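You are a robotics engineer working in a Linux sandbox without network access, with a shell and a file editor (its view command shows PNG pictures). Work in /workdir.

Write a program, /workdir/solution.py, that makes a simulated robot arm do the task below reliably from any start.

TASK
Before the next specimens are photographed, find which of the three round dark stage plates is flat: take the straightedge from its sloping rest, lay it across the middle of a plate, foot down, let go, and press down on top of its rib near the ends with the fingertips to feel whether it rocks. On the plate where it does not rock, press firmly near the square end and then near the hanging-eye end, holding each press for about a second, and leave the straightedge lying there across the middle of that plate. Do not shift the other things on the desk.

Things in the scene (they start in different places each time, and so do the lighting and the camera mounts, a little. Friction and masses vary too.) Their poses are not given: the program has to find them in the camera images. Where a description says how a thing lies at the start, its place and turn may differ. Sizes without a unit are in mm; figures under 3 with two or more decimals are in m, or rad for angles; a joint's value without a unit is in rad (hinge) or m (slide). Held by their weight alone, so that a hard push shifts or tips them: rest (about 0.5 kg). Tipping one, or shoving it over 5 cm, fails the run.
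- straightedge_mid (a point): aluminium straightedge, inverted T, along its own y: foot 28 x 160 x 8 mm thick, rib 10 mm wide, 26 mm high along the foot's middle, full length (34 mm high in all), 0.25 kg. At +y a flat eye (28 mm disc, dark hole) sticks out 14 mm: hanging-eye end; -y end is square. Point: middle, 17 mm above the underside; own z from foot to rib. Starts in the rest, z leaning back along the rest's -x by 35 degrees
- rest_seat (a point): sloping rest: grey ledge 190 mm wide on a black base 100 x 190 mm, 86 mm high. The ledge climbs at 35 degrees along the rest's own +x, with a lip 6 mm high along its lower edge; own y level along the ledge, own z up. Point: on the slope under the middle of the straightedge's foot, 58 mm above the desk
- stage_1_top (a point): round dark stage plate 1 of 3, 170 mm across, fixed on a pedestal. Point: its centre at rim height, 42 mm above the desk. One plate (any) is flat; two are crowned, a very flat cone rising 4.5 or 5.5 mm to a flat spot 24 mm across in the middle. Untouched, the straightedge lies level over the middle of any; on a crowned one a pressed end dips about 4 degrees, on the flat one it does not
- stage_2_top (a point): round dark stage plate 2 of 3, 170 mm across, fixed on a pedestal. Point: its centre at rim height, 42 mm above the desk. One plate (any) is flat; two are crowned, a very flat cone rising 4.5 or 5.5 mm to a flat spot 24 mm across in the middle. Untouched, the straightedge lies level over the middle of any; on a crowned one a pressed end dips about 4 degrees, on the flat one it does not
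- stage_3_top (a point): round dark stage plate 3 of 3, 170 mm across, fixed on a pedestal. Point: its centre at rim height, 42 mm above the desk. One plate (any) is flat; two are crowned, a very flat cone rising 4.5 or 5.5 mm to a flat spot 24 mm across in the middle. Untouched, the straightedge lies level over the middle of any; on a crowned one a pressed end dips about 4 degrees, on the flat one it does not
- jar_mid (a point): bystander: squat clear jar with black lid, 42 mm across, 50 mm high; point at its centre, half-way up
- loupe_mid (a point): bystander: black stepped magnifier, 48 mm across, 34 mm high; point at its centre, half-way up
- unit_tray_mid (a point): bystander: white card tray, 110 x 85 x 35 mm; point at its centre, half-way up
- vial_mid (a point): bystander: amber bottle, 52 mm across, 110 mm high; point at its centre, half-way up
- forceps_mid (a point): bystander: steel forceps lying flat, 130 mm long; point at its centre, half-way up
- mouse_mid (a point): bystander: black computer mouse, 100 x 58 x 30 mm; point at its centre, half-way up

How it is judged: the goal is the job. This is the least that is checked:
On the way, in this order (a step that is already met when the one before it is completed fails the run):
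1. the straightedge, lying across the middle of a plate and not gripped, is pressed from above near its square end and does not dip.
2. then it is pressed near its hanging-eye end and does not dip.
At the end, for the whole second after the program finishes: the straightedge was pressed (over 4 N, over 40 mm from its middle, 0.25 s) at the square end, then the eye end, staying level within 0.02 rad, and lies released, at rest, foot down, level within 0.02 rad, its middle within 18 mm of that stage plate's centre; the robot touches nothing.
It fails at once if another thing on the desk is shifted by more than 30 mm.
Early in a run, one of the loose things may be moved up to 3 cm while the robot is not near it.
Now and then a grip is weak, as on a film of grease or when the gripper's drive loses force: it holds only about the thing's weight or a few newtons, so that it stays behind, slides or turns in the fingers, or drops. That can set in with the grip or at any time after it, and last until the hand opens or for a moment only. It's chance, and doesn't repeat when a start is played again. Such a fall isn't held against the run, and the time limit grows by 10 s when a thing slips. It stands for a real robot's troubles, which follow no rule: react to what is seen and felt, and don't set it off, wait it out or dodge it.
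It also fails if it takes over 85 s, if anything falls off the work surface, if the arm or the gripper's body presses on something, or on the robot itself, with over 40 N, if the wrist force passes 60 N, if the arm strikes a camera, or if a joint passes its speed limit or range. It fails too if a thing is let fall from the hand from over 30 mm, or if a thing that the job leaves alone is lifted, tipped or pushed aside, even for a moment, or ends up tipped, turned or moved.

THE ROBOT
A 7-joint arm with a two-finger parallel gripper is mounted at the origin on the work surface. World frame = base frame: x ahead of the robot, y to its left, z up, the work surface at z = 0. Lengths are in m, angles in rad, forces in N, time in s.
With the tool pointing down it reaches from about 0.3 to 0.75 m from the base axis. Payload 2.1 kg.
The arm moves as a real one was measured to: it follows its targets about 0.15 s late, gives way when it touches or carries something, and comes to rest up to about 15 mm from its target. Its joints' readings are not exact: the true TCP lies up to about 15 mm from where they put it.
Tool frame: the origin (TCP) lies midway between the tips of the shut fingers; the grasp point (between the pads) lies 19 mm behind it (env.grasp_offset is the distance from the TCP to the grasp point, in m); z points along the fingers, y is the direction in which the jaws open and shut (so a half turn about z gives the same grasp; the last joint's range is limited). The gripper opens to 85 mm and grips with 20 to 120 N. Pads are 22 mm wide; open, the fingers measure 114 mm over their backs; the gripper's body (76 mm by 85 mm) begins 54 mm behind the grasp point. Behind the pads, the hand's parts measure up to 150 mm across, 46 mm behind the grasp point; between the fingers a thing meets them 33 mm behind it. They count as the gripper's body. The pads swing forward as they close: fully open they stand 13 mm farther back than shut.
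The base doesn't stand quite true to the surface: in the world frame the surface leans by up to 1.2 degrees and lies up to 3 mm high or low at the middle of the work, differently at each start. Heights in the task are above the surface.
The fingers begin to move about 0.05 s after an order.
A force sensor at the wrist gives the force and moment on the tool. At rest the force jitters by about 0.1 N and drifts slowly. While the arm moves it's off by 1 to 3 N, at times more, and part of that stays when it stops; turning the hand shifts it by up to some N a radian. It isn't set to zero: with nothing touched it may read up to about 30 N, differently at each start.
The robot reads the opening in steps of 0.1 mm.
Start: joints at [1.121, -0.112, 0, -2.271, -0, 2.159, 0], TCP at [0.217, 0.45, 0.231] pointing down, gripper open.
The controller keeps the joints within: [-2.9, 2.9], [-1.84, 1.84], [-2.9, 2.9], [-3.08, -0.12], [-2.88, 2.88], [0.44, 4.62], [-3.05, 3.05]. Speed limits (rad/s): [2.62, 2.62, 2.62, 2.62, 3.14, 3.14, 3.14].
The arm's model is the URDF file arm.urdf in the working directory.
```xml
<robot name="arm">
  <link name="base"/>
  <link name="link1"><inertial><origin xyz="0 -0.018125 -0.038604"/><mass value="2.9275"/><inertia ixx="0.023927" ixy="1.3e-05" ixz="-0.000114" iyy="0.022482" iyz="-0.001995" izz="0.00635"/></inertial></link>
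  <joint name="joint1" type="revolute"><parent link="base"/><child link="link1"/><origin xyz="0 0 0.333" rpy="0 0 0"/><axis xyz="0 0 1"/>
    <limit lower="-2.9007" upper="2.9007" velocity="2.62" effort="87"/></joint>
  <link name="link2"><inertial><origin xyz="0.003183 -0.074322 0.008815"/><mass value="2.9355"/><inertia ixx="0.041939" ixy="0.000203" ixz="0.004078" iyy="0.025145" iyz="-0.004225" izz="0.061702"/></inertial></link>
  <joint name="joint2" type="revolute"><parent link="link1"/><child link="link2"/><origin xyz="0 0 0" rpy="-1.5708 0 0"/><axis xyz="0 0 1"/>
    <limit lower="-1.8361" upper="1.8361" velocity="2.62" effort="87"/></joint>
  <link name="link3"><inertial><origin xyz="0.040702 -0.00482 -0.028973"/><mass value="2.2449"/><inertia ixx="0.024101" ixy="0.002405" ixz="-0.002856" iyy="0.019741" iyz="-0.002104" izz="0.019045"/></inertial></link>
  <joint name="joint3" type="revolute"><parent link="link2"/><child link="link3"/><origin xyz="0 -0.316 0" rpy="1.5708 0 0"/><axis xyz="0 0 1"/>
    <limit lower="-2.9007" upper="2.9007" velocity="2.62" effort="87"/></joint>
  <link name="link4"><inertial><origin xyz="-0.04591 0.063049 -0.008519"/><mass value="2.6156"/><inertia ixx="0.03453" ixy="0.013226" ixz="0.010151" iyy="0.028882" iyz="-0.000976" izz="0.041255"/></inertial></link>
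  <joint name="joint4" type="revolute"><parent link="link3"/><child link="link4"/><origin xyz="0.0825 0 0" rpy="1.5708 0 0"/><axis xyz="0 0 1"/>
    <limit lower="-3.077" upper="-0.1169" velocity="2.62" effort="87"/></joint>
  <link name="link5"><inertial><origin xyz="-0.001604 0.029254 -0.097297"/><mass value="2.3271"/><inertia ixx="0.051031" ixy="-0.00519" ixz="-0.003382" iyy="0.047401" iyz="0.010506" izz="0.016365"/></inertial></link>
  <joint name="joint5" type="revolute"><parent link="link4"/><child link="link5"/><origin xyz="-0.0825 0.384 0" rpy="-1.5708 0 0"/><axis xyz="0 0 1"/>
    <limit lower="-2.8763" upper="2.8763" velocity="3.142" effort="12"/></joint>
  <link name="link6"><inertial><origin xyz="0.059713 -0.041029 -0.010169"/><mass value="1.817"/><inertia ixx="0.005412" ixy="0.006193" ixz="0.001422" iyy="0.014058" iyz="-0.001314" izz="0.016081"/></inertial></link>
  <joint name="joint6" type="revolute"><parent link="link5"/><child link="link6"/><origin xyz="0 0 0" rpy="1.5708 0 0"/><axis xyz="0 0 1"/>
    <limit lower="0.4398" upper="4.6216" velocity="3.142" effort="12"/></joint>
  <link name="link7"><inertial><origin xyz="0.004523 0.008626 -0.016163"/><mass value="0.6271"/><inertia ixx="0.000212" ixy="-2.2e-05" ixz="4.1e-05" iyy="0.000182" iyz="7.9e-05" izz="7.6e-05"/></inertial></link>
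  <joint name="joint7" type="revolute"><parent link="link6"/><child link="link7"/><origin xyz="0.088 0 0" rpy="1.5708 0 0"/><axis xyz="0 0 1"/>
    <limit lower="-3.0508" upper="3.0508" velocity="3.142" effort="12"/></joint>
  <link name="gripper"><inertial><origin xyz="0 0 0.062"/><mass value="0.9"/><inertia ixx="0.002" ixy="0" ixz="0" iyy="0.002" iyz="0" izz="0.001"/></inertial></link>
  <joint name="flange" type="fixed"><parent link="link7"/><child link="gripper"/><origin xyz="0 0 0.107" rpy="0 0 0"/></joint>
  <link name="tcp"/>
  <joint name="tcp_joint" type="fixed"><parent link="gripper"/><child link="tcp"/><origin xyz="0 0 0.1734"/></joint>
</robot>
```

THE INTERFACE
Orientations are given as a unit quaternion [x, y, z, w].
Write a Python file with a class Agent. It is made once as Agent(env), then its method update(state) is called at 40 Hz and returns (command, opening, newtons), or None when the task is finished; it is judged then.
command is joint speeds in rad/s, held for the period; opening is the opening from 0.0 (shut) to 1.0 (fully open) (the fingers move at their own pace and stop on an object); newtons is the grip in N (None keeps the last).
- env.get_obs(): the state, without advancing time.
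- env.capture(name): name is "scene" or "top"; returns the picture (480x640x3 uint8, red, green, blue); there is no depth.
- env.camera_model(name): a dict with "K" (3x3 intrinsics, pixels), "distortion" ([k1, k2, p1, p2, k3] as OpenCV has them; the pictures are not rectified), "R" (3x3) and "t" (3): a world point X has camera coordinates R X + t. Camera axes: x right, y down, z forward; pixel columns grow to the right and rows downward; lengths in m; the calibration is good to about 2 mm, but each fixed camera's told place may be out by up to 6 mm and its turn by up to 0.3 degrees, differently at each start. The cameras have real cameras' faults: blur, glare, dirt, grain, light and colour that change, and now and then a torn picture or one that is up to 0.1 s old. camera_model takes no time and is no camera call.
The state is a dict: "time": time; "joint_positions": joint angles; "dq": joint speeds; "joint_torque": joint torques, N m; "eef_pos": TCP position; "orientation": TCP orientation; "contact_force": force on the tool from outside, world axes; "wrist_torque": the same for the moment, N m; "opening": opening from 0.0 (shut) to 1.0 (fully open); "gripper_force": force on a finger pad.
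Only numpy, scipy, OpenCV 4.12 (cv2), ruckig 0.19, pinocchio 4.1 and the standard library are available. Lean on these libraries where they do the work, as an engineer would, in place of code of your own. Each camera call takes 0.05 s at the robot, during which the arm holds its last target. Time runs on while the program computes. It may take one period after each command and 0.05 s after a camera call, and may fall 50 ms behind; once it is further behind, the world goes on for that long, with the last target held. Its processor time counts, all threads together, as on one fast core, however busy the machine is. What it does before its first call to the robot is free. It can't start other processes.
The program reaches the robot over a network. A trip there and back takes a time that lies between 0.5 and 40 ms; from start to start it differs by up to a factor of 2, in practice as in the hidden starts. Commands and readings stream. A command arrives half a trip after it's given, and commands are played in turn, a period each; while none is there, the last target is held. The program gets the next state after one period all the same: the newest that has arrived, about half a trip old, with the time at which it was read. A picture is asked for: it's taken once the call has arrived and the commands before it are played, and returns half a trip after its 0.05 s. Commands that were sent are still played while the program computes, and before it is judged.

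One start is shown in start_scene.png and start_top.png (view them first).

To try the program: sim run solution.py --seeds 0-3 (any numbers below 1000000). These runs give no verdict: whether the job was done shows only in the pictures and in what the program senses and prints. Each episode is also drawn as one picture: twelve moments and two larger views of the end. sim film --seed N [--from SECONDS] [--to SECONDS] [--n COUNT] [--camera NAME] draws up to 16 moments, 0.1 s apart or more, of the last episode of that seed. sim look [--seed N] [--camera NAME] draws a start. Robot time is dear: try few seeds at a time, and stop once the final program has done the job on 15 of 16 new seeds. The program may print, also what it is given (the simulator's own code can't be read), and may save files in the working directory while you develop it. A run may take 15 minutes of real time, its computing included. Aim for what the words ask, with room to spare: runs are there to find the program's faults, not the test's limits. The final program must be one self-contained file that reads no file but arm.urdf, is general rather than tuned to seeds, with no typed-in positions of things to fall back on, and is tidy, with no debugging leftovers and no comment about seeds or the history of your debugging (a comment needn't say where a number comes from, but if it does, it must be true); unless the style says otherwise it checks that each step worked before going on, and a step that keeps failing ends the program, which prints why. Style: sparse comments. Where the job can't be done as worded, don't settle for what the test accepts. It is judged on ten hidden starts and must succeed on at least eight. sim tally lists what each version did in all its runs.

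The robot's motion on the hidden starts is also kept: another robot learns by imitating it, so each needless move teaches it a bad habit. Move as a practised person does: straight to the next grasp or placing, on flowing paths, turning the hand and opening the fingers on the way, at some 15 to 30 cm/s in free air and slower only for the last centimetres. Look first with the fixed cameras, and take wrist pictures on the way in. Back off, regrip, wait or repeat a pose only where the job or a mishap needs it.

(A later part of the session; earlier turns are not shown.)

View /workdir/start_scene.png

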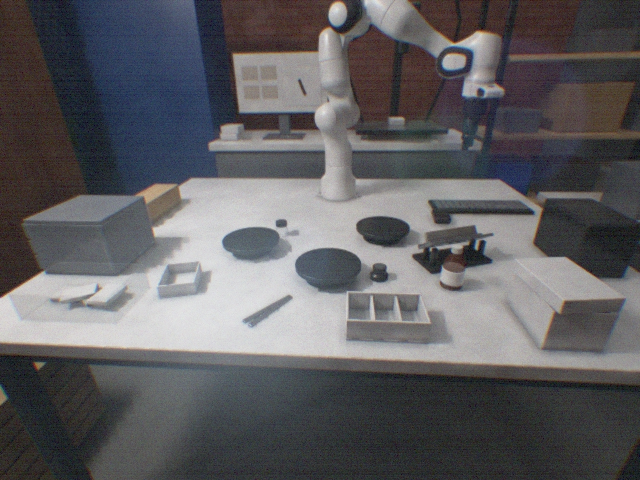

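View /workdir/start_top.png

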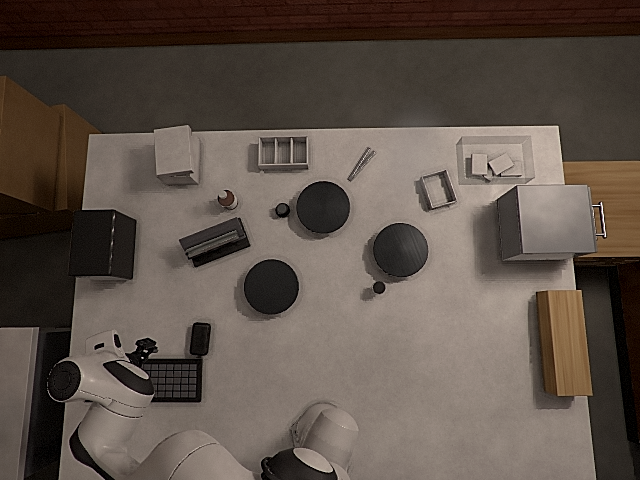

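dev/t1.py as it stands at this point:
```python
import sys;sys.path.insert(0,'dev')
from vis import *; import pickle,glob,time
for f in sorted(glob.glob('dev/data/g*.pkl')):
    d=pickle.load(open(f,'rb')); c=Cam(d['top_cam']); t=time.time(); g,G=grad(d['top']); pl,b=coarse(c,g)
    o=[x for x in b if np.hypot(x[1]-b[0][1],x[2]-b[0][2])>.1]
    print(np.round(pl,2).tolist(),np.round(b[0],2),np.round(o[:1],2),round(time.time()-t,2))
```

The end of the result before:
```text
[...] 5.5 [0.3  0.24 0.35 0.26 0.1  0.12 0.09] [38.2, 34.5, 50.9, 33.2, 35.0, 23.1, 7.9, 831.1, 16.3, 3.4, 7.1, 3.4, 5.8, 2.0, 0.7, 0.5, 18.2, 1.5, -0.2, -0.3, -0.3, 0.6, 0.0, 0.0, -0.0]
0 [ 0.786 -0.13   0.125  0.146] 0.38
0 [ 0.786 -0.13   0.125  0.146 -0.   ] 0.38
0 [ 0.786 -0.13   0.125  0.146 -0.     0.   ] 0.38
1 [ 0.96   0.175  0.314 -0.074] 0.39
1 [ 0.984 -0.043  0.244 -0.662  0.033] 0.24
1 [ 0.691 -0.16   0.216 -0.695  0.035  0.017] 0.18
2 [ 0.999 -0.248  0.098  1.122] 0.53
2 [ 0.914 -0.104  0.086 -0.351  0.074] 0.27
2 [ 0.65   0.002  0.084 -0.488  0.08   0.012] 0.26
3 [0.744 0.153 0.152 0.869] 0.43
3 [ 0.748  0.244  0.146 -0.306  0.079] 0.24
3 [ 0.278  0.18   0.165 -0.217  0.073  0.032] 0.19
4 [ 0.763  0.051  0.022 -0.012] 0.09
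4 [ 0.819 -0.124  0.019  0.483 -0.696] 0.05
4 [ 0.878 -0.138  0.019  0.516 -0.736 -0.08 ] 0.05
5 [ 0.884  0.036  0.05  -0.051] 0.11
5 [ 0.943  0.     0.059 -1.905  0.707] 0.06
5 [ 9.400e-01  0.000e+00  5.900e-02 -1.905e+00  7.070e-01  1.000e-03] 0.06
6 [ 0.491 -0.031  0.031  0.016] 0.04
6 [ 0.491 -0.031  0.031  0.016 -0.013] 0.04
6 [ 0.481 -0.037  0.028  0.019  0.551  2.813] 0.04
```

```bash
cd /workdir; cat > solution.py <<'E'
"""Find the flat stage plate by trying a straightedge on each plate and feeling whether it rocks.

Lengths are in m and poses are in the desk's frame, unless a name or comment says otherwise.
A hand pose is the vector (x, y, z, tilt about x, tilt about y, yaw).
"""
from collections import deque

import cv2
import numpy as np
import pinocchio as pin

cv2.setNumThreads(1)

DT = 0.025
UP = np.array([0.0, 0.0, 1.0])
CAMERAS = ("top", "scene")

PLATE_TOP, PLATE_RADIUS, CROWN = 0.042, 0.085, 0.005
SEAT_HEIGHT, LEAN = 0.058, np.radians(35)
RIB_TOP, RIB_WIDTH, BAR_WEIGHT = 0.034, 0.010, 2.45
STROKE = 0.085

GRIP_HEIGHT = 0.014     # fingertips above the straightedge's underside
GRIP_FORCE = 60.0
CLEAR_OPENING = 0.045
CARRY_HEIGHT = 0.128    # underside, above the tallest thing on the desk
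PRESS_AT = 0.070
TOUCH_FORCE, PRESS_FORCE = 5.0, 9.0
FAST, NEAR, CREEP, TURN_RATE = 0.27, 0.10, 0.022, 1.1


class Failure(Exception):
    pass


# ---------------------------------------------------------------- geometry

def turn(x=0.0, y=0.0, z=0.0):
    return pin.exp3(np.array([x, y, z], float))


def frame(position, rotation=np.eye(3)):
    return pin.SE3(rotation, np.array(position, float))


def wrap(angle, period=2 * np.pi):
    return (angle + period / 2) % period - period / 2


def hand_frame(pose):
    return frame(pose[:3], turn(*pose[3:5]) @ turn(z=pose[5]) @ turn(x=np.pi))


def hand_pose(position, back, across, near_yaw, period=2 * np.pi):
    """Pose of a hand with its wrist toward `back` and its x axis along `across`."""
    tilt = np.cross(UP, back)
    tilt /= np.sinc(np.arccos(np.clip(back[2], -1, 1)) / np.pi)
    level = turn(*-tilt) @ across
    yaw = near_yaw + wrap(np.arctan2(level[1], level[0]) - near_yaw, period)
    return np.r_[position, tilt[:2], yaw]


def shifted(pose, offset):
    return pose + np.r_[offset, 0, 0, 0]


def sweep(start, end, speed, steps=10):
    """Waypoints from start to end, bowed outward where the chord would pass near the base."""
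    middle = (start[:2] + end[:2]) / 2
    radius = np.hypot(*middle)
    bow = max(0.0, min(np.hypot(*start[:2]), np.hypot(*end[:2]), 0.47) - radius)
    out = np.r_[middle / radius * bow, 0]
    return [(shifted(start + u * (end - start), 4 * u * (1 - u) * out), speed)
            for u in np.linspace(0, 1, steps + 1)[1:]]


def smooth_path(start, waypoints, blend):
    """One pose per period along the (pose, speed) waypoints, corners rounded over `blend` s."""
    poses = np.array([start] + [pose for pose, _ in waypoints])
    step = np.diff(poses, axis=0)
    spans = np.maximum(np.linalg.norm(step[:, :3], axis=1) / [speed for _, speed in waypoints],
                       np.linalg.norm(step[:, 3:], axis=1) / TURN_RATE)
    knots = np.r_[0, np.cumsum(spans + 1e-6)]
    window = np.hanning(round(blend / DT) + 2)[1:-1]
    times = np.arange(2 - len(window), knots[-1] / DT + len(window)) * DT
    return np.column_stack([np.convolve(np.interp(times, knots, column), window / window.sum(), "valid")
                            for column in poses.T])


# ---------------------------------------------------------------- shapes: lists of convex parts, given in mm

def box(xs, ys, zs):
    return np.array([[x, y, z] for x in xs for y in ys for z in zs]) / 1000


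def drum(radius, zs, y=0.0, sides=24):
    angles = np.arange(sides) * 2 * np.pi / sides
    return np.array([[radius * np.cos(a), y + radius * np.sin(a), z] for a in angles for z in zs]) / 1000


def placed(parts, where):
    return [part @ where.rotation.T + where.translation for part in parts]


def gripper_shape(opening):
    def link(a, b, half_width, half_thickness):
        reach = np.array([-half_thickness, half_thickness])
        return np.vstack([box((-half_width, half_width), y + reach, z + reach) for y, z in (a, b)])

    gap = 500 * STROKE * opening
    swing = np.arcsin((gap - 5) / 57)
    inner_root, outer_root = np.array([12.7, -101.0]), np.array([30.6, -107.5])
    inner_end = inner_root + 57 * np.array([np.sin(swing), np.cos(swing)])
    knuckle = outer_root + 31.8 * np.array([np.cos(0.59 - swing), np.sin(0.59 - swing)])
    outer_end = inner_end + (17.9, -6.5)
    tip = inner_end[1] + 44
    pad = np.vstack([box((-11, 11), (gap, gap + 7), (tip,)), box((-11, 11), (gap, gap + 13), (tip - 12, tip - 40))])
    finger = [pad, link(inner_root, inner_end, 18, 4), link(outer_root, knuckle, 7, 5),
              link(knuckle, outer_end, 12, 4), link(inner_end, outer_end, 12, 4)]
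    palm = np.vstack([box((-16, 16), (-38, 38), (-116, -104)), box((-16, 16), (-18, 18), (-77,))])
    return finger + [part * (1, -1, 1) for part in finger] + [palm, drum(37.5, (-171, -116))]


SEAT = frame((0, 0, SEAT_HEIGHT), turn(y=-LEAN))
BAR = [box((-14, 14), (-80, 80), (0, 8)), box((-5, 5), (-80, 80), (8, 34)), drum(14, (0, 8), 80, 12)]
REST = ([box((-42, 58), (-95, 95), (0, 10))]
        + [box((x - 7, x + 7), (y - 7, y + 7), (10, 50 + 0.7 * x)) for x in (-3, 24) for y in (-75, 75)]
        + placed([box((-22, 47), (-95, 95), (-7, 0)), box((-22, -14), (-95, 95), (0, 6))] + BAR, SEAT))
PLATE = [drum(85, (33, 42), sides=40), drum(60, (0, 33))]
WRIST = [drum(46, (-365, -174))] + placed([box((0, 90), (-32, 32), (-215, -174))], frame((0, 0, 0), turn(z=np.pi / 4)))
WRIST_CAP = [drum(33, (-360,))]


# ---------------------------------------------------------------- seeing

def sample(image, pixels):
    return cv2.remap(image, pixels.astype(np.float32), None, cv2.INTER_LINEAR)


def square_grid(reach, step):
    line = np.arange(-reach, reach + step / 2, step)
    return np.stack(np.meshgrid(line, line), -1).reshape(-1, 2)


class Picture:
    """The median of a few frames, and its contrast gradient."""

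    def __init__(self, frames):
        greys = [cv2.cvtColor(image, cv2.COLOR_RGB2GRAY) for image in frames]
        if len(greys) == 3:
            a, b, c = greys
            greys = [np.maximum(np.minimum(a, b), np.minimum(np.maximum(a, b), c))]
        self.grey = cv2.GaussianBlur(greys[0].astype(np.float32), (0, 0), 0.7)
        level = 8 * (cv2.blur(self.grey, (7, 7)) + 10)
        self.gradient = cv2.merge([cv2.Sobel(self.grey, -1, 1, 0) / level, cv2.Sobel(self.grey, -1, 0, 1) / level])

    def edges(self, points, normals, shifts):
        """For each shift and outline point, 0 to 1: how clearly it is darker inside than outside."""
        g = sample(self.gradient, points + shifts[:, None])
        across = g[..., 0] * normals[:, 0] + g[..., 1] * normals[:, 1]
        along = g[..., 0] * normals[:, 1] - g[..., 1] * normals[:, 0]
        return np.tanh(np.maximum(across - 0.5 * np.abs(along), 0) / 0.2)

    def match(self, points, normals, reach):
        """Best shift of an outline in pixels, its score, and the shift's covariance."""
        shift = np.zeros(2)
        for grid in square_grid(reach, 1.0), square_grid(0.8, 0.2):
            edges = self.edges(points, normals, shift + grid)
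            best = edges.sum(1).argmax()
            shift = shift + grid[best]
        support = (normals.T * edges[best]) @ normals + 0.01 * np.eye(2)
        return shift, edges[best].mean(), 0.3 ** 2 * np.eye(2) + np.linalg.inv(support)


def outline(project, parts, hiding=(), spacing=1.5):
    """Points and outward normals on the silhouette of `parts`, less what `hiding` covers."""
    points, normals, walls = [], [], []
    for index, part in enumerate([*parts, *hiding]):
        hull = cv2.convexHull(project(part).astype(np.float32))[:, 0]
        side = np.concatenate([hull[1:], hull[:1]]) - hull
        length = np.hypot(*side.T)
        side /= length[:, None]
        normal = side[:, ::-1] * np.float32([1, -1])
        walls.append((normal, (hull * normal).sum(1)))
        if index < len(parts):
            ends = np.cumsum(length)
            run = np.arange(spacing / 2, ends[-1], spacing, dtype=np.float32)
            i = np.searchsorted(ends[:-1], run)
            points.append(hull[i] + side[i] * (run - ends[i] + length[i])[:, None])
            normals.append(normal[i])
    points, normals = np.vstack(points), np.vstack(normals)
    for normal, offset in walls:
        free = [(normal @ (points + d * normals).T - offset[:, None]).max(0) > 0 for d in (0.1, 1.5)]
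        points, normals = points[free[0] & free[1]], normals[free[0] & free[1]]
    return points, normals


class Survey:
    """Kalman filter over the cameras' and joints' errors, the desk's lean, and the things' places."""

    CAMERA = {"top": slice(0, 6), "scene": slice(6, 12)}
    DESK, JOINTS, PLATES, REST = slice(12, 15), slice(15, 22), slice(22, 28), slice(28, 31)
    SPREAD = np.r_[([0.003] * 3 + [0.002] * 3) * 2, 0.002, 0.009, 0.009, [0.005] * 7, [0.03] * 8, 0.2]

    def __init__(self, model, cameras):
        self.model, self.data, self.tcp = model, model.createData(), model.getFrameId("tcp")
        self.cameras = cameras
        self.x = np.zeros(len(self.SPREAD))
        self.cov = np.diag(self.SPREAD ** 2)

    def desk(self):
        rise, *lean = self.x[self.DESK]
        pivot = np.array([0.5, 0.0, 0.0])
        rotation = turn(*lean)
        return frame(pivot - rotation @ pivot + rise * UP, rotation)

    def hand(self, q):
        pin.framesForwardKinematics(self.model, self.data, q + self.x[self.JOINTS])
        return self.desk().actInv(self.data.oMf[self.tcp])

    def plate(self, index):
        return frame([*self.x[self.PLATES].reshape(3, 2)[index], 0])

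    def rest(self):
        x, y, yaw = self.x[self.REST]
        return frame((x, y, 0), turn(z=yaw))

    def camera(self, name):
        """The transform from the desk to a camera."""
        told, error = self.cameras[name], self.x[self.CAMERA[name]]
        return frame(error[:3], turn(*error[3:])) * frame(told["t"], np.array(told["R"])) * self.desk()

    def projector(self, name):
        view = self.camera(name)
        rotation, translation = view.rotation.T, view.translation
        K, (k1, k2, p1, p2, k3) = self.cameras[name]["K"], self.cameras[name]["distortion"]

        def project(points):
            c = points @ rotation + translation
            x, y = c[..., 0] / c[..., 2], c[..., 1] / c[..., 2]
            r = x * x + y * y
            gain = 1 + r * (k1 + r * (k2 + r * k3)) + 2 * (p1 * y + p2 * x)
            return np.stack([K[0][0] * (x * gain + p2 * r) + K[0][2], K[1][1] * (y * gain + p1 * r) + K[1][2]], -1)
        return project

    def correct(self, predict, residual, noise, involved):
        """Fold in a measurement that differs by `residual` from predict(), unless it is an outlier."""
        before, x = predict(), self.x.copy()
        H = np.zeros((len(before), len(x)))
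        for i in np.r_[involved]:
            self.x[i] += 1e-5
            H[:, i] = (predict() - before) / 1e-5
            self.x[i] = x[i]
        weight = np.linalg.inv(H @ self.cov @ H.T + noise)
        if residual @ weight @ residual > 20:
            return False
        gain = self.cov @ H.T @ weight
        self.x += gain @ residual
        self.cov -= gain @ H @ self.cov
        return True

    def sight(self, name, picture, shape, where, involved, least, reach=7, hiding=()):
        """Match `shape` at the frame where() in a picture, and correct the estimate by it."""
        points, normals = outline(self.projector(name), placed(shape, where()), hiding)
        if len(points) < 30:
            return False
        shift, score, noise = picture.match(points, normals, reach)
        centre = np.mean([part.mean(0) for part in shape], 0)
        return score > least and self.correct(lambda: self.projector(name)(where().act(centre)), shift, noise,
                                              (self.CAMERA[name], self.DESK, involved))

    def sight_hand(self, pictures, q, opening):
        """True if both cameras saw the hand."""
        def where():
            return self.hand(q)

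        def gripper(name, least):
            return self.sight(name, pictures[name], gripper_shape(opening), where, self.JOINTS, least,
                              hiding=placed(WRIST, where()))

        eye = where().actInv(self.camera("top").inverse().translation) - WRIST_CAP[0].mean(0)
        if -eye[2] > np.cos(0.55) * np.linalg.norm(eye):
            above = self.sight("top", pictures["top"], WRIST_CAP, where, self.JOINTS, 0.5, reach=10)
        else:
            above = gripper("top", 0.4)
        return gripper("scene", 0.25) and above

    def fit_rest(self, picture, guess, turns, reach, hiding=()):
        """Score and (x, y, yaw) of the rest's best match near a guess in the top picture."""
        project = self.projector("top")
        x, y, yaw = guess
        points, normals = outline(project, placed(REST, frame((x, y, 0), turn(z=yaw))), hiding, 2.0)
        if len(points) < 30:
            return 0.0, guess
        centre, *axes = project(np.array([x, y, 0.04]) + 0.01 * np.vstack([np.zeros(3), np.eye(3)[:2]]))
        scale = (axes - centre) / 0.01
        fits = []
        for angle in turns:
            spin = (np.linalg.inv(scale) @ turn(z=-angle)[:2, :2] @ scale).astype(np.float32)
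            shift, score, _ = picture.match((points - centre) @ spin + centre, normals @ spin, reach)
            fits.append((score, tuple(guess + np.r_[shift @ np.linalg.inv(scale), angle])))
        score, fit = max(fits)
        return score, np.array(fit)

    def sight_rest(self, pictures, guess, hiding=()):
        """Find the rest afresh, within some 4 cm of a guess."""
        _, guess = self.fit_rest(pictures["top"], guess, (-0.16, -0.08, 0, 0.08, 0.16), 13, hiding)
        _, guess = self.fit_rest(pictures["top"], guess, (-0.04, -0.02, 0, 0.02, 0.04), 1, hiding)
        score, guess = self.fit_rest(pictures["top"], guess, (-0.008, 0, 0.008), 1, hiding)
        if score < 0.4:
            return False
        self.x[self.REST] = guess
        self.cov[self.REST, :] = self.cov[:, self.REST] = 0
        self.cov[self.REST, self.REST] = np.diag([0.03, 0.03, 0.01]) ** 2
        self.sight("top", pictures["top"], REST, self.rest, self.REST, 0.3, 2, hiding)
        self.sight("scene", pictures["scene"], REST, self.rest, self.REST, 0.25, 7, hiding)
        return True

    def find_things(self, pictures):
        """Search the reachable desk for the plates and the rest."""
        cell = 0.005
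        plan = np.stack(np.meshgrid(np.arange(0.05, 0.92, cell), np.arange(-0.75, 0.75, cell), PLATE_TOP), -1)[:, :, 0]
        light = np.log(sample(pictures["top"].grey, self.projector("top")(plan)) + 10)
        ground = cv2.blur(cv2.dilate(cv2.blur(light, (3, 3)), np.ones((29, 29))), (11, 11))
        dark = np.clip((ground - light - 0.15) / 0.4, 0, 1)
        radius = np.hypot(plan[..., 0], plan[..., 1])
        free = (radius > 0.3) & (radius < 0.78)
        u, v = np.meshgrid(*[np.arange(-26, 27) * cell] * 2)

        def likeness(distance):
            core, rim, halo = distance < -0.02, abs(distance + 0.01) <= 0.01, abs(distance - 0.009) < 0.007
            return cv2.filter2D(dark, -1, 0.3 * core / core.sum() + 0.7 * rim / rim.sum() - halo / halo.sum())

        def peaks(field, count):
            field = field * free
            for _ in range(count):
                at = np.unravel_index(field.argmax(), field.shape)
                yield at
                field[np.hypot(*(plan - plan[at]).transpose(2, 0, 1)[:2]) < 0.1] = 0

        rounds = []
        for at in peaks(likeness(np.hypot(u, v) - PLATE_RADIUS), 5):
            edge = outline(self.projector("top"), placed(PLATE, frame([*plan[at][:2], 0])))
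            rounds.append((pictures["top"].match(*edge, 4)[1], tuple(plan[at][:2])))
        scores, centres = zip(*sorted(rounds)[-3:])
        if min(scores) < 0.5:
            return False
        for x, y in centres:
            free &= np.hypot(plan[..., 0] - x, plan[..., 1] - y) > 0.13

        yaws = np.radians(np.arange(-90, 90, 12))
        fields = np.array([likeness(np.maximum(abs(u * np.cos(a) + v * np.sin(a)) - 0.05,
                                               abs(v * np.cos(a) - u * np.sin(a)) - 0.098)) for a in yaws])
        fits = []
        for at in peaks(fields.max(0), 3):
            yaw = yaws[fields[:, at[0], at[1]].argmax()]
            for way in yaw, wrap(yaw + np.pi):
                _, fit = self.fit_rest(pictures["top"], np.r_[plan[at][:2], way], (-0.1, 0, 0.1), 6)
                score, fit = self.fit_rest(pictures["top"], fit, (-0.035, 0, 0.035), 1)
                side = outline(self.projector("scene"), placed(REST, frame((*fit[:2], 0), turn(z=fit[2]))), spacing=2.0)
                fits.append((score + pictures["scene"].match(*side, 6)[1], tuple(fit)))
        if not self.sight_rest(pictures, np.array(max(fits)[1])):
            return False
        self.x[self.PLATES] = np.ravel(centres)
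        for name in CAMERAS:
            for index in range(3):
                self.sight(name, pictures[name], PLATE, lambda: self.plate(index), self.PLATES, 0.35)
        return True


# ---------------------------------------------------------------- moving

class Arm:
    """Turns poses and pushes into joint speeds, allowing for the arm's springiness, lag and friction."""

    JOINT_STIFFNESS = np.diag([40.0, 30, 50, 28, 35, 25, 10])
    JOINT_DAMPING = np.diag([4.0, 6, 5, 5, 3, 2, 1])
    FLANGE_STIFFNESS, FLANGE_DAMPING = np.repeat([750.0, 15], 3), np.repeat([37.0, 2], 3)
    FRICTION = np.array([0.75, 0.85, 0.8, 0.7, 0.72, 0.85, 0.45])
    LOW = np.array([-2.9, -1.84, -2.9, -3.08, -2.88, 0.44, -3.05]) + 0.01
    HIGH = np.array([2.9, 1.84, 2.9, -0.12, 2.88, 4.62, 3.05]) - 0.01
    POSTURE = np.array([0, 0, 1.0, 0, 0.3, 0, 0])
    TOP_SPEED, DELAY = 2.0, 4

    def __init__(self, model, survey, q):
        self.model, self.data, self.survey = model, model.createData(), survey
        self.q, self.target = q.copy(), q.copy()
        self.past = deque([q.copy()] * (self.DELAY + 1), self.DELAY + 1)
        self.speed, self.sliding, self.trim = np.zeros(7), np.zeros(7), np.zeros(7)
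        self.push, self.load = np.zeros(3), 0.0
        self.touching = False

    def jacobian(self, q, name="tcp"):
        return pin.computeFrameJacobian(self.model, self.data, q, self.model.getFrameId(name), pin.LOCAL_WORLD_ALIGNED)

    def pose(self, q=None):
        q = self.q if q is None else q
        hand = self.survey.hand(q)
        return hand_pose(hand.translation, -hand.rotation[:, 2], hand.rotation[:, 0], q[0] + q[2] - q[6])

    def follow(self, pose):
        goal = hand_frame(pose)
        for settle in 4.0, 0.0:
            hand, J = self.survey.hand(self.q), self.jacobian(self.q)
            error = np.r_[goal.translation - hand.translation, pin.log3(goal.rotation @ hand.rotation.T)]
            drift = -settle * np.linalg.norm(error[:3]) * self.POSTURE * self.q
            self.q = self.q + drift + J.T @ np.linalg.solve(J @ J.T + 1e-4 * np.eye(6), error - J @ drift)
        self.q = np.clip(self.q, self.LOW + 0.04, self.HIGH - 0.04)

    def halt(self, q):
        self.q = q.copy()
        self.past.extend([self.q] * len(self.past))
        self.speed = np.zeros(7)

    def command(self, q):
        J = self.jacobian(self.q, "gripper")
        stiffness = self.JOINT_STIFFNESS + (J.T * self.FLANGE_STIFFNESS) @ J
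        damping = self.JOINT_DAMPING + (J.T * self.FLANGE_DAMPING) @ J
        speed = (self.q - self.past[-1]) / DT
        inertial = pin.crba(self.model, self.data, self.q) @ (speed - self.speed) / DT
        self.speed = speed
        self.sliding = np.clip(self.sliding + np.clip(speed * DT / 0.0005, -0.35, 0.35), -1, 1)
        if not self.touching:
            calm = 1 / (1 + (np.linalg.norm(J[:3] @ speed) / 0.08) ** 2)
            self.trim = np.clip(self.trim + 3 * calm * DT * stiffness @ (self.past[1] - q), -3, 3)
            self.push *= 0.6
        self.past.append(self.q)
        torque = (damping @ speed + 0.8 * inertial + self.FRICTION * self.sliding + self.trim
                  + self.jacobian(self.q)[:3].T @ (self.push + self.load * UP))
        target = np.clip(self.q + np.linalg.solve(stiffness, torque), self.LOW, self.HIGH)
        command = (target - self.target) / DT
        command /= max(1.0, np.abs(command).max() / self.TOP_SPEED)
        self.target += command * DT
        return command


# ---------------------------------------------------------------- the job

class Agent:
    def __init__(self, env):
        self.env = env
        self.model = pin.buildModelFromUrdf("arm.urdf")
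        self.survey = Survey(self.model, {name: env.camera_model(name) for name in CAMERAS})
        self.arm = self.state = None
        self.forces = deque(maxlen=16)
        self.opening = STROKE
        self.steps = self.job()

    def update(self, state):
        self.state = state
        self.q = np.array(state["joint_positions"])
        self.gap = state["opening"] * STROKE
        self.forces.append(np.array(state["contact_force"]))
        self.arm = self.arm or Arm(self.model, self.survey, self.q)
        try:
            next(self.steps)
        except StopIteration:
            return None
        except Failure as failure:
            print(f"Stopped: {failure}")
            return None
        return self.arm.command(self.q), self.opening / STROKE, GRIP_FORCE

    def wait(self, seconds):
        for _ in range(round(seconds / DT)):
            yield

    def look(self, frames=1):
        return {name: Picture([self.env.capture(name) for _ in range(frames)]) for name in CAMERAS}

    def move(self, waypoints, blend=0.4, until=None):
        """Run through the waypoints; True if until() cut the move short."""
        self.arm.touching = False
        for pose in smooth_path(self.arm.pose(), waypoints, blend):
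            if until and until():
                return True
            self.arm.follow(pose)
            yield
        return False

    def land(self, waypoints, goal, margin, force, blend=0.3):
        """Follow the waypoints, creep down through `goal` and bear on what is met; False if nothing is."""
        def met():
            forces = np.array(self.forces)
            self.unloaded = np.median(forces[:-4], 0)
            arriving = np.linalg.norm(self.arm.pose(self.q)[:2] - goal[:2]) < 0.01 and self.arm.pose(self.q)[2] < goal[2] + margin
            return arriving and (forces[-2:, 2] - self.unloaded[2]).min() > 2.5

        waypoints = waypoints + [(shifted(goal, margin * UP), NEAR), (shifted(goal, -0.014 * UP), CREEP)]
        if not (yield from self.move(waypoints, blend, met)):
            return False
        self.arm.halt(self.q)
        self.arm.touching = True
        self.arm.push = -0.7 * force * UP
        for _ in range(round(2.0 / DT)):
            yield from self.bear(force, DT)
            if (np.array(self.forces)[-7:, 2] - self.unloaded[2]).min() > 0.6 * force:
                return True
        return False

    def bear(self, force, seconds):
        """Hold a force straight down on what the hand has landed on."""
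        for _ in range(round(seconds / DT)):
            error = np.clip(self.forces[-1] - self.unloaded - force * UP, -4, 4)
            self.arm.push = np.clip(self.arm.push + 3 * DT * error, -20, 20)
            yield

    def grip_pose(self, bar, height):
        return hand_pose(bar.act(height * UP), bar.rotation[:, 2], bar.rotation[:, 1], self.yaw, np.pi)

    def held_bar(self, q):
        """The straightedge's frame, lying level, when gripped at the joint readings q."""
        hand = self.survey.hand(q)
        eye = self.eye_side * hand.rotation[:, 0]
        return frame(hand.translation - GRIP_HEIGHT * UP, turn(z=np.arctan2(-eye[0], eye[1])))

    def holding(self):
        return 0.6 * RIB_WIDTH < self.gap < 1.5 * RIB_WIDTH

    def close_on(self, bar):
        self.opening = 0.0
        gaps = deque(maxlen=4)
        for _ in range(round(1.2 / DT)):
            yield
            gaps.append(self.gap)
            if len(gaps) == 4 and self.gap < 0.9 * CLEAR_OPENING and np.ptp(gaps) < 0.0004:
                break
        self.eye_side = np.sign(self.survey.hand(self.q).rotation[:, 0] @ bar.rotation[:, 1])
        return self.holding()

    def take_from_rest(self):
        survey = self.survey
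        self.opening = CLEAR_OPENING
        bearings = [np.arctan2(*where.translation[1::-1]) for where in (survey.rest(), *map(survey.plate, range(3)))]
        self.yaw = (min(bearings) + max(bearings)) / 2
        bar = survey.rest() * SEAT
        self.yaw = self.grip_pose(bar, 0)[5]
        yield from self.move(sweep(self.arm.pose(), self.grip_pose(bar, 0.12), FAST)
                             + [(self.grip_pose(bar, 0.075), 0.15)], 0.5)
        yield from self.wait(0.2)
        for _ in range(3):
            pictures = self.look()
            hand = placed(gripper_shape(self.gap / STROKE) + WRIST, survey.hand(self.q))
            if (survey.sight_rest(pictures, survey.x[survey.REST].copy(), hand)
                    and survey.sight_hand(pictures, self.q, self.gap / STROKE)):
                break
            yield
        bar = survey.rest() * SEAT * frame((0.0015, 0, 0))
        yield from self.move([(self.grip_pose(bar, 0.05), NEAR), (self.grip_pose(bar, GRIP_HEIGHT), 0.08)], 0.3)
        yield from self.wait(0.05)
        return (yield from self.close_on(bar))

    def lay_on(self, index):
        start = self.arm.pose()
        goal = np.r_[self.survey.plate(index).translation[:2], PLATE_TOP + CROWN + GRIP_HEIGHT, 0, 0, self.yaw]
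        lifted, above = start.copy(), goal.copy()
        lifted[2] = above[2] = CARRY_HEIGHT + GRIP_HEIGHT
        self.arm.load = BAR_WEIGHT
        path = [(lifted, 0.17)] + sweep(lifted, above, FAST) + [(shifted(goal, 0.025 * UP), 0.17)]
        landed = yield from self.land(path, goal, 0.010, 4.0, 0.45)
        if not (landed and self.holding()):
            return None
        q = self.q
        self.opening = 0.03
        self.arm.halt(q)
        self.arm.load = 0.0
        self.arm.push = np.zeros(3)
        yield from self.wait(0.15)
        return q

    def feel(self, bar, along, height, force):
        """Press on the rib's top; the joint readings there, or None if the rib is missed."""
        start, goal = self.arm.pose(), self.grip_pose(bar * frame((0, along, 0)), 0)
        goal[2] = height
        start[2] = height + 0.014
        over = shifted(goal, 0.012 * UP)
        if (yield from self.land([(start, 0.07), (over, 0.17)], goal, 0.005, force)):
            return self.q
        return None

    def test(self, index, laid):
        bar = self.held_bar(laid)
        top = self.grip_pose(bar, RIB_TOP)
        yield from self.move([(shifted(top, 0.008 * UP), NEAR)], 0.25)
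        self.opening = 0.0
        self.survey.sight_hand(self.look(), self.q, self.gap / STROKE)
        yield from self.wait(0.2)
        bar = self.held_bar(laid)
        top = self.grip_pose(bar, RIB_TOP)
        if not (yield from self.land([], top, 0.005, TOUCH_FORCE, 0.2)):
            return None
        level = self.survey.hand(self.q).translation[2]
        dips = []
        for along in -PRESS_AT, PRESS_AT:
            q = yield from self.feel(bar, along, level, PRESS_FORCE)
            if q is None:
                return None
            dips.append(level - self.survey.hand(q).translation[2])
            if np.mean(dips) > (0.0022 if along < 0 else 0.0015):
                break
            yield from self.bear(PRESS_FORCE, 1.0)
        print(f"Plate {index + 1}: ends dip by {np.round(1000 * np.array(dips), 1)} mm")
        return len(dips) == 2 and np.mean(dips) < 0.0015

    def retake(self, laid):
        bar = self.held_bar(laid)
        start, over = self.arm.pose(), self.grip_pose(bar, RIB_TOP + 0.018)
        start[2] = over[2]

        def open_when_clear():
            if self.arm.pose(self.q)[2] > over[2] - 0.01:
                self.opening = CLEAR_OPENING

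        yield from self.move([(start, NEAR), (over, 0.15), (self.grip_pose(bar, GRIP_HEIGHT), 0.08)], 0.3, open_when_clear)
        return (yield from self.close_on(bar))

    def job(self):
        survey = self.survey
        if not any(survey.find_things(self.look(3)) for _ in range(3)):
            raise Failure("could not see the three plates and the rest")
        if not (yield from self.take_from_rest()):
            raise Failure("grip")
        untried = [0, 1, 2]
        while untried:
            index = min(untried, key=lambda i: np.linalg.norm(survey.plate(i).translation[:2] - self.arm.pose()[:2]))
            laid = yield from self.lay_on(index)
            if laid is None:
                raise Failure("lost")
            flat = yield from self.test(index, laid)
            if flat is None:
                raise Failure("missed")
            if flat:
                yield from self.move([(shifted(self.arm.pose(), 0.06 * UP), 0.15)])
                return
            untried.remove(index)
            if not (yield from self.retake(laid)):
                raise Failure("regrip")
E
cat > dev/logger.py <<'E'

import pickle, glob, time as _time, os, inspect
_Agent=Agent
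class _Env:
    def __init__(s,env,ag): s.e=env; s.ag=ag
    def camera_model(s,n): return s.e.camera_model(n)
    def get_obs(s): return s.e.get_obs()
    def capture(s,n):
        im=s.e.capture(n); s.ag._pics.append(dict(n=n,im=im,st=s.ag.state,x=s.ag.survey.x.copy(),tag=s.ag._tag())); return im
_m=Picture.match; _c=Survey.correct; _last=[None]
def _match(s,*a,**k):
    r=_m(s,*a,**k); _last[0]=r; return r
Picture.match=_match
_s=Survey.sight
def _sight(s,name,pic,shape,*a,**k):
    r=_s(s,name,pic,shape,*a,**k)
    kind='rest' if shape is REST else 'plate' if shape is PLATE else 'cap' if shape is WRIST_CAP else 'hand'
    if kind!='plate' or not r: print(f'   {kind}/{name} {np.round(_last[0][0],1)} {_last[0][1]:.2f} {"" if r else "REJECTED"}')
    return r
Survey.sight=_sight
class Agent(_Agent):
    def __init__(s,env):
        s._pics=[]; s._log=[]; super().__init__(_Env(env,s))
    def _tag(s):
        g=s.steps; o=[]
        while g is not None and hasattr(g,'gi_code'):
            o.append(g.gi_code.co_name); g=None if g.gi_running else g.gi_yieldfrom
        return '/'.join(o[1:])
    def update(s,st):
        t=_time.process_time(); r=super().update(st)
        s._log.append(dict(st,qr=s.arm.q.copy(),qt=s.arm.target.copy(),pr=s.arm.pose(),pm=s.arm.pose(s.q),tag=s._tag(),op=s.opening,push=s.arm.push.copy(),trim=s.arm.trim.copy(),cpu=_time.process_time()-t,x=s.survey.x.copy()))
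        if r is None:
            for n in CAMERAS: s.env.capture(n)
            c=s.survey.cameras; key=f"{int(abs(c['top']['t'][0])*1e7)%100000:05d}"
            k=len(glob.glob(f'/workdir/dev/data/r{key}_*')); fn=f'/workdir/dev/data/r{key}_{k}.pkl'
            pickle.dump(dict(log=s._log,pics=s._pics,cams=c),open(fn,'wb')); print('log',os.path.basename(fn))
        return r
E
cat > dev/go.sh <<'E'
cd /workdir; cat solution.py dev/logger.py > dev/logged.py; sim run dev/logged.py --seeds $1
E
cat > dev/t9.py <<'E'
import sys;sys.path.insert(0,'.')
from solution import *; import pickle,glob,time
np.set_printoptions(suppress=True,linewidth=200,precision=3)
m=pin.buildModelFromUrdf('arm.urdf')
class E:
    def __init__(s,d): s.d=d; s.i=0
    def camera_model(s,n): return s.d[n+'_cam']
    def capture(s,n): s.i+=1; return s.d[n][s.i%3]
for f in sorted(glob.glob('dev/data/g*.pkl')):
    d=pickle.load(open(f,'rb')); a=Agent(E(d)); s=a.survey; t=time.time(); ok=s.find_things(a.look(3)); t=time.time()-t
    print(ok,round(t,2),s.x[22:],s.x[12:15])
    arm=Arm(m,s,d['st']['joint_positions'])
    b=[np.arctan2(*w.translation[1::-1]) for w in (s.rest(), *map(s.plate, range(3)))]; a.yaw=(min(b)+max(b))/2
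    bar=s.rest()*SEAT; a.yaw=a.grip_pose(bar,0)[5]; Q=[];er=0
    def go(w):
        global er
        for p in smooth_path(arm.pose(),w,.45): arm.follow(p); Q.append(arm.q); er=max(er,abs(arm.pose()-p).max())
    go(sweep(arm.pose(),a.grip_pose(bar,.12),FAST)+[(a.grip_pose(bar,.014),.1)]); qg=arm.q
    for i in range(3):
        g=np.r_[s.plate(i).translation[:2],.06,0,0,a.yaw]; l=arm.pose(); l[2]=.14; ab=g.copy(); ab[2]=.14
        go([(l,.17)]+sweep(l,ab,FAST)+[(g,.17)])
    Q=np.array(Q); print('    qg',qg.round(2),'margin',np.minimum(Q-Arm.LOW,Arm.HIGH-Q).min(0).round(2),'v',(abs(np.diff(Q,axis=0)).max(0)/DT).round(1),round(er,4))
E
python3 dev/t9.py
```

```text
True 0.15 [ 0.491 -0.     0.343 -0.265  0.657 -0.212  0.665  0.192 -0.768] [ 0.001  0.015 -0.001]
    qg [ 0.66  0.58 -0.26 -1.88 -0.77  2.52  0.27] margin [1.77 1.16 2.54 0.46 2.1  1.71 1.52] v [0.6 0.7 0.3 1.  1.  0.5 1.2] 0.0
False 0.02 [0. 0. 0. 0. 0. 0. 0. 0. 0.] [0. 0. 0.]
    qg [ 2.69 -1.79  1.82 -3.03  1.28  0.72  3.  ] margin [0.04 0.04 1.07 0.04 1.59 0.04 0.04] v [5.5 1.9 3.3 0.8 2.  2.1 2.4] 1.0685
True 0.13 [ 0.415  0.068  0.63  -0.209  0.346 -0.346  0.612  0.287 -0.079] [-0.001  0.006 -0.015]
    qg [ 1.15  0.58 -0.73 -2.18 -0.74  3.14  3.  ] margin [1.68 1.24 2.12 0.39 1.72 1.47 0.04] v [1.1 0.7 1.2 0.9 1.2 0.7 1.5] 0.2339
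True 0.13 [ 0.634 -0.083  0.444  0.053  0.398  0.332  0.38  -0.435  0.132] [-0.001 -0.002  0.011]
    qg [-0.47  0.36 -0.55 -2.26  1.3   2.4  -0.61] margin [1.77 1.29 2.01 0.35 1.57 1.71 0.85] v [0.8 0.6 0.5 0.9 1.  0.7 1.4] 0.0
True 0.13 [ 0.658 -0.259  0.582 -0.014  0.676  0.222  0.438 -0.34   0.14 ] [ 0.001 -0.002  0.012]
    qg [ 0.1   0.35 -0.88 -2.38  1.52  2.44 -0.59] margin [1.77 1.06 1.65 0.29 1.35 1.64 1.3 ] v [0.6 1.  0.7 1.5 1.3 1.1 1.7] 0.0
True 0.12 [ 0.465 -0.377  0.566  0.02   0.657 -0.248  0.651  0.232 -0.379] [0.    0.016 0.005]
    qg [ 0.66  0.51 -0.28 -2.02 -0.98  2.8   0.15] margin [1.77 1.12 2.61 0.63 1.89 1.68 1.07] v [0.6 0.5 0.2 0.8 0.9 0.5 1.3] 0.0
True 0.13 [ 0.467  0.19   0.647 -0.211  0.49  -0.05   0.465 -0.287  0.07 ] [0.    0.011 0.002]
    qg [ 1.29 -0.56 -1.95 -2.59  0.53  3.24  0.13] margin [1.6  1.19 0.94 0.22 2.26 1.37 1.15] v [1.6 0.7 2.2 1.  1.2 0.5 1.7] 0.0
True 0.14 [ 0.395 -0.351  0.678 -0.09   0.595  0.149  0.492  0.436  0.237] [0.001 0.005 0.01 ]
    qg [ 1.42  0.53 -0.73 -2.23 -0.81  3.16  3.  ] margin [1.46 1.18 2.15 0.34 1.68 1.45 0.04] v [1.1 0.6 1.2 0.7 1.3 0.6 1.7] 0.2257
True 0.15 [ 0.427 -0.423  0.661 -0.262  0.466 -0.047  0.421  0.252  0.105] [-0.001 -0.001  0.002]
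    qg [-1.16 -0.64  1.74 -2.78 -0.71  3.53  3.  ] margin [1.73 1.1  1.15 0.13 1.98 1.08 0.04] v [1.9 0.7 2.6 1.1 1.2 0.7 1.9] 0.021
True 0.13 [ 0.439 -0.037  0.519 -0.24   0.506  0.18   0.398 -0.431 -0.17 ] [-0.001 -0.007  0.001]
    qg [ 1.17 -0.55 -2.08 -2.46  0.53  3.17  0.13] margin [1.72 1.28 0.81 0.28 2.21 1.44 0.9 ] v [2.5 0.7 3.  0.6 1.6 0.6 2. ] 0.0
True 0.12 [ 0.471 -0.307  0.503  0.099  0.678 -0.102  0.584  0.327  0.193] [ 0.    -0.002  0.007]
    qg [ 1.03  0.53 -0.62 -2.17 -1.03  3.25  3.  ] margin [1.77 1.17 2.27 0.5  1.6  1.36 0.04] v [1.  0.6 0.9 0.9 1.5 0.5 1.8] 0.1264
False 0.02 [0. 0. 0. 0. 0. 0. 0. 0. 0.] [0. 0. 0.]
    qg [ 2.69 -1.79  1.82 -3.03  1.28  0.72  3.  ] margin [0.04 0.04 1.07 0.04 1.59 0.04 0.04] v [5.5 1.9 3.3 0.8 2.  2.1 2.4] 1.0685
False 0.02 [0. 0. 0. 0. 0. 0. 0. 0. 0.] [0. 0. 0.]
    qg [ 2.69 -1.79  1.82 -3.03  1.28  0.72  3.  ] margin [0.04 0.04 1.07 0.04 1.59 0.04 0.04] v [5.5 1.9 3.3 0.8 2.  2.1 2.4] 1.0685
False 0.02 [0. 0. 0. 0. 0. 0. 0. 0. 0.] [0. 0. 0.]
    qg [ 2.69 -1.79  1.82 -3.03  1.28  0.72  3.  ] margin [0.04 0.04 1.07 0.04 1.59 0.04 0.04] v [5.5 1.9 3.3 0.8 2.  2.1 2.4] 1.0685
False 0.02 [0. 0. 0. 0. 0. 0. 0. 0. 0.] [0. 0. 0.]
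    qg [ 2.69 -1.79  1.82 -3.03  1.28  0.72  3.  ] margin [0.04 0.04 1.07 0.04 1.59 0.04 0.04] v [5.5 1.9 3.3 0.8 2.  2.1 2.4] 1.0685
False 0.03 [0. 0. 0. 0. 0. 0. 0. 0. 0.] [0. 0. 0.]
    qg [ 2.69 -1.79  1.82 -3.03  1.28  0.72  3.  ] margin [0.04 0.04 1.07 0.04 1.59 0.04 0.04] v [5.5 1.9 3.3 0.8 2.  2.1 2.4] 1.0685
```

```bash
cd /workdir; cat > dev/t10.py <<'E'
import sys;sys.path.insert(0,'.')
from solution import *
np.set_printoptions(suppress=True,linewidth=200,precision=2)
m=pin.buildModelFromUrdf('arm.urdf'); s=Survey(m,None); q0=np.array([1.121,-.112,0,-2.271,0,2.159,0])
rng=np.random.default_rng(0); C=[]
while len(C)<60:
    x,y,p=rng.uniform(.36,.68),rng.uniform(-.45,.45),rng.uniform(-.8,.8)
    if .47<np.hypot(x,y)<.72 and abs(y)>.15 and abs(p-np.arctan2(y,x))<1.25: C.append((x,y,p))
def follow(arm,pose,W,P,k):
    goal=hand_frame(pose)
    for settle in k,0:
        hand,J=s.hand(arm.q),arm.jacobian(arm.q)
        e=np.r_[goal.translation-hand.translation,pin.log3(goal.rotation@hand.rotation.T)]
        d=-settle*(np.linalg.norm(e[:3])+.2*np.linalg.norm(e[3:]))*P*arm.q
        arm.q=arm.q+d+W*(J.T@np.linalg.solve((J*W)@J.T+1e-4*np.eye(6),e-J@d))
for name,W,P,k in [('cur',np.ones(7),[0,0,1,0,.3,0,0],4),('q3=0',np.array([1,1,.001,1,1,1,1]),[0,0,1,0,0,0,0],4),('q3 .1',np.array([1,1,.1,1,1,1,1]),[0,0,1,0,0,0,0],4),('q3 .3',np.array([1,1,.3,1,1,1,1]),[0,0,1,0,0,0,0],8),('q3 .03',np.array([1,1,.03,1,1,1,1]),[0,0,1,0,0,0,0],8),('q5',np.array([1,1,1,1,.05,1,1]),[0,0,0,0,1,0,0],4)]:
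    R=[]
    for x,y,p in C:
        arm=Arm(m,s,q0); bar=frame((x,y,0),turn(z=p))*SEAT; Q=[]
        gp=lambda h:hand_pose(bar.act(h*UP),bar.rotation[:,2],bar.rotation[:,1],0,np.pi)
        def go(w):
            for t in smooth_path(arm.pose(),w,.45): follow(arm,t,W,np.array(P),k); Q.append(arm.q)
        go(sweep(arm.pose(),gp(.12),FAST)+[(gp(.014),.1)]); qg=arm.q; J=arm.jacobian(qg); J[3:]*=.3
        g=np.r_[.55,0,.06,0,0,gp(0)[5]]; l=arm.pose(); l[2]=.14; ab=g.copy(); ab[2]=.14
        go([(l,.17)]+sweep(l,ab,FAST)+[(g,.17)]); Q=np.array(Q)
        R.append(np.r_[(abs(np.diff(Q,axis=0)).max()/DT),abs(np.diff(Q[:,:6],axis=0)).sum(),np.minimum(Q-Arm.LOW,Arm.HIGH-Q).min(0)[:6].min(),np.linalg.svd(J)[1][-1],abs(qg[[2,4]]),qg[5],abs(arm.q[[2,4]])])
    print(name,'v,travel,margin,sv,|q3|,|q5|,q6,end q3,q5\n',np.percentile(R,[0,50,90,100],axis=0))
E
python3 dev/t10.py
```

```text
cur v,travel,margin,sv,|q3|,|q5|,q6,end q3,q5
 [[ 1.09  5.78 -0.    0.02  0.04  0.07  2.28  0.    0.  ]
 [ 2.45 10.22  0.39  0.06  0.24  1.4   2.94  0.15  0.08]
 [ 5.28 13.86  0.68  0.1   0.84  2.02  3.35  0.34  0.19]
 [ 8.03 17.55  0.8   0.12  2.38  2.51  3.67  2.01  2.33]]
q3=0 v,travel,margin,sv,|q3|,|q5|,q6,end q3,q5
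 [[ 1.11  5.72  0.04  0.01  0.    0.83  2.27  0.    0.  ]
 [ 2.49  9.43  0.38  0.05  0.    1.56  2.94  0.    0.  ]
 [ 6.38 11.69  0.68  0.11  0.    2.19  3.16  0.    0.  ]
 [21.44 13.86  0.8   0.11  0.    2.83  3.24  0.    0.  ]]
q3 .1 v,travel,margin,sv,|q3|,|q5|,q6,end q3,q5
 [[ 1.11  5.73  0.1   0.02  0.    0.26  2.28  0.    0.  ]
 [ 2.41  9.44  0.38  0.05  0.03  1.56  2.92  0.01  0.01]
 [ 5.38 12.14  0.68  0.11  0.08  2.17  3.15  0.04  0.02]
 [20.39 14.02  0.8   0.12  0.17  2.72  3.35  0.06  0.03]]
q3 .3 v,travel,margin,sv,|q3|,|q5|,q6,end q3,q5
 [[ 1.11  5.77 -0.18  0.02  0.    0.26  2.29  0.    0.  ]
 [ 2.36  9.59  0.38  0.06  0.04  1.54  2.93  0.02  0.01]
 [ 5.35 12.52  0.68  0.11  0.11  2.07  3.18  0.05  0.03]
 [10.13 19.26  0.8   0.12  1.83  2.58  3.73  0.11  3.05]]
q3 .03 v,travel,margin,sv,|q3|,|q5|,q6,end q3,q5
 [[ 1.11  5.72  0.09  0.02  0.    0.23  2.28  0.    0.  ]
 [ 2.46  9.4   0.38  0.05  0.    1.56  2.94  0.    0.  ]
 [ 5.31 11.79  0.68  0.11  0.01  2.18  3.16  0.    0.  ]
 [20.94 13.78  0.8   0.11  0.07  2.78  3.35  0.01  0.  ]]
q5 v,travel,margin,sv,|q3|,|q5|,q6,end q3,q5
 [[ 1.23  8.2  -1.15  0.05  0.44  0.    2.46  0.03  0.01]
 [ 2.62 12.76  0.    0.08  2.32  0.04  3.3   2.88  0.12]
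 [ 6.44 15.26  0.64  0.11  2.87  0.17  3.5   3.04  0.17]
 [17.   19.42  0.8   0.12  3.14  1.01  3.64  3.34  0.2 ]]
```

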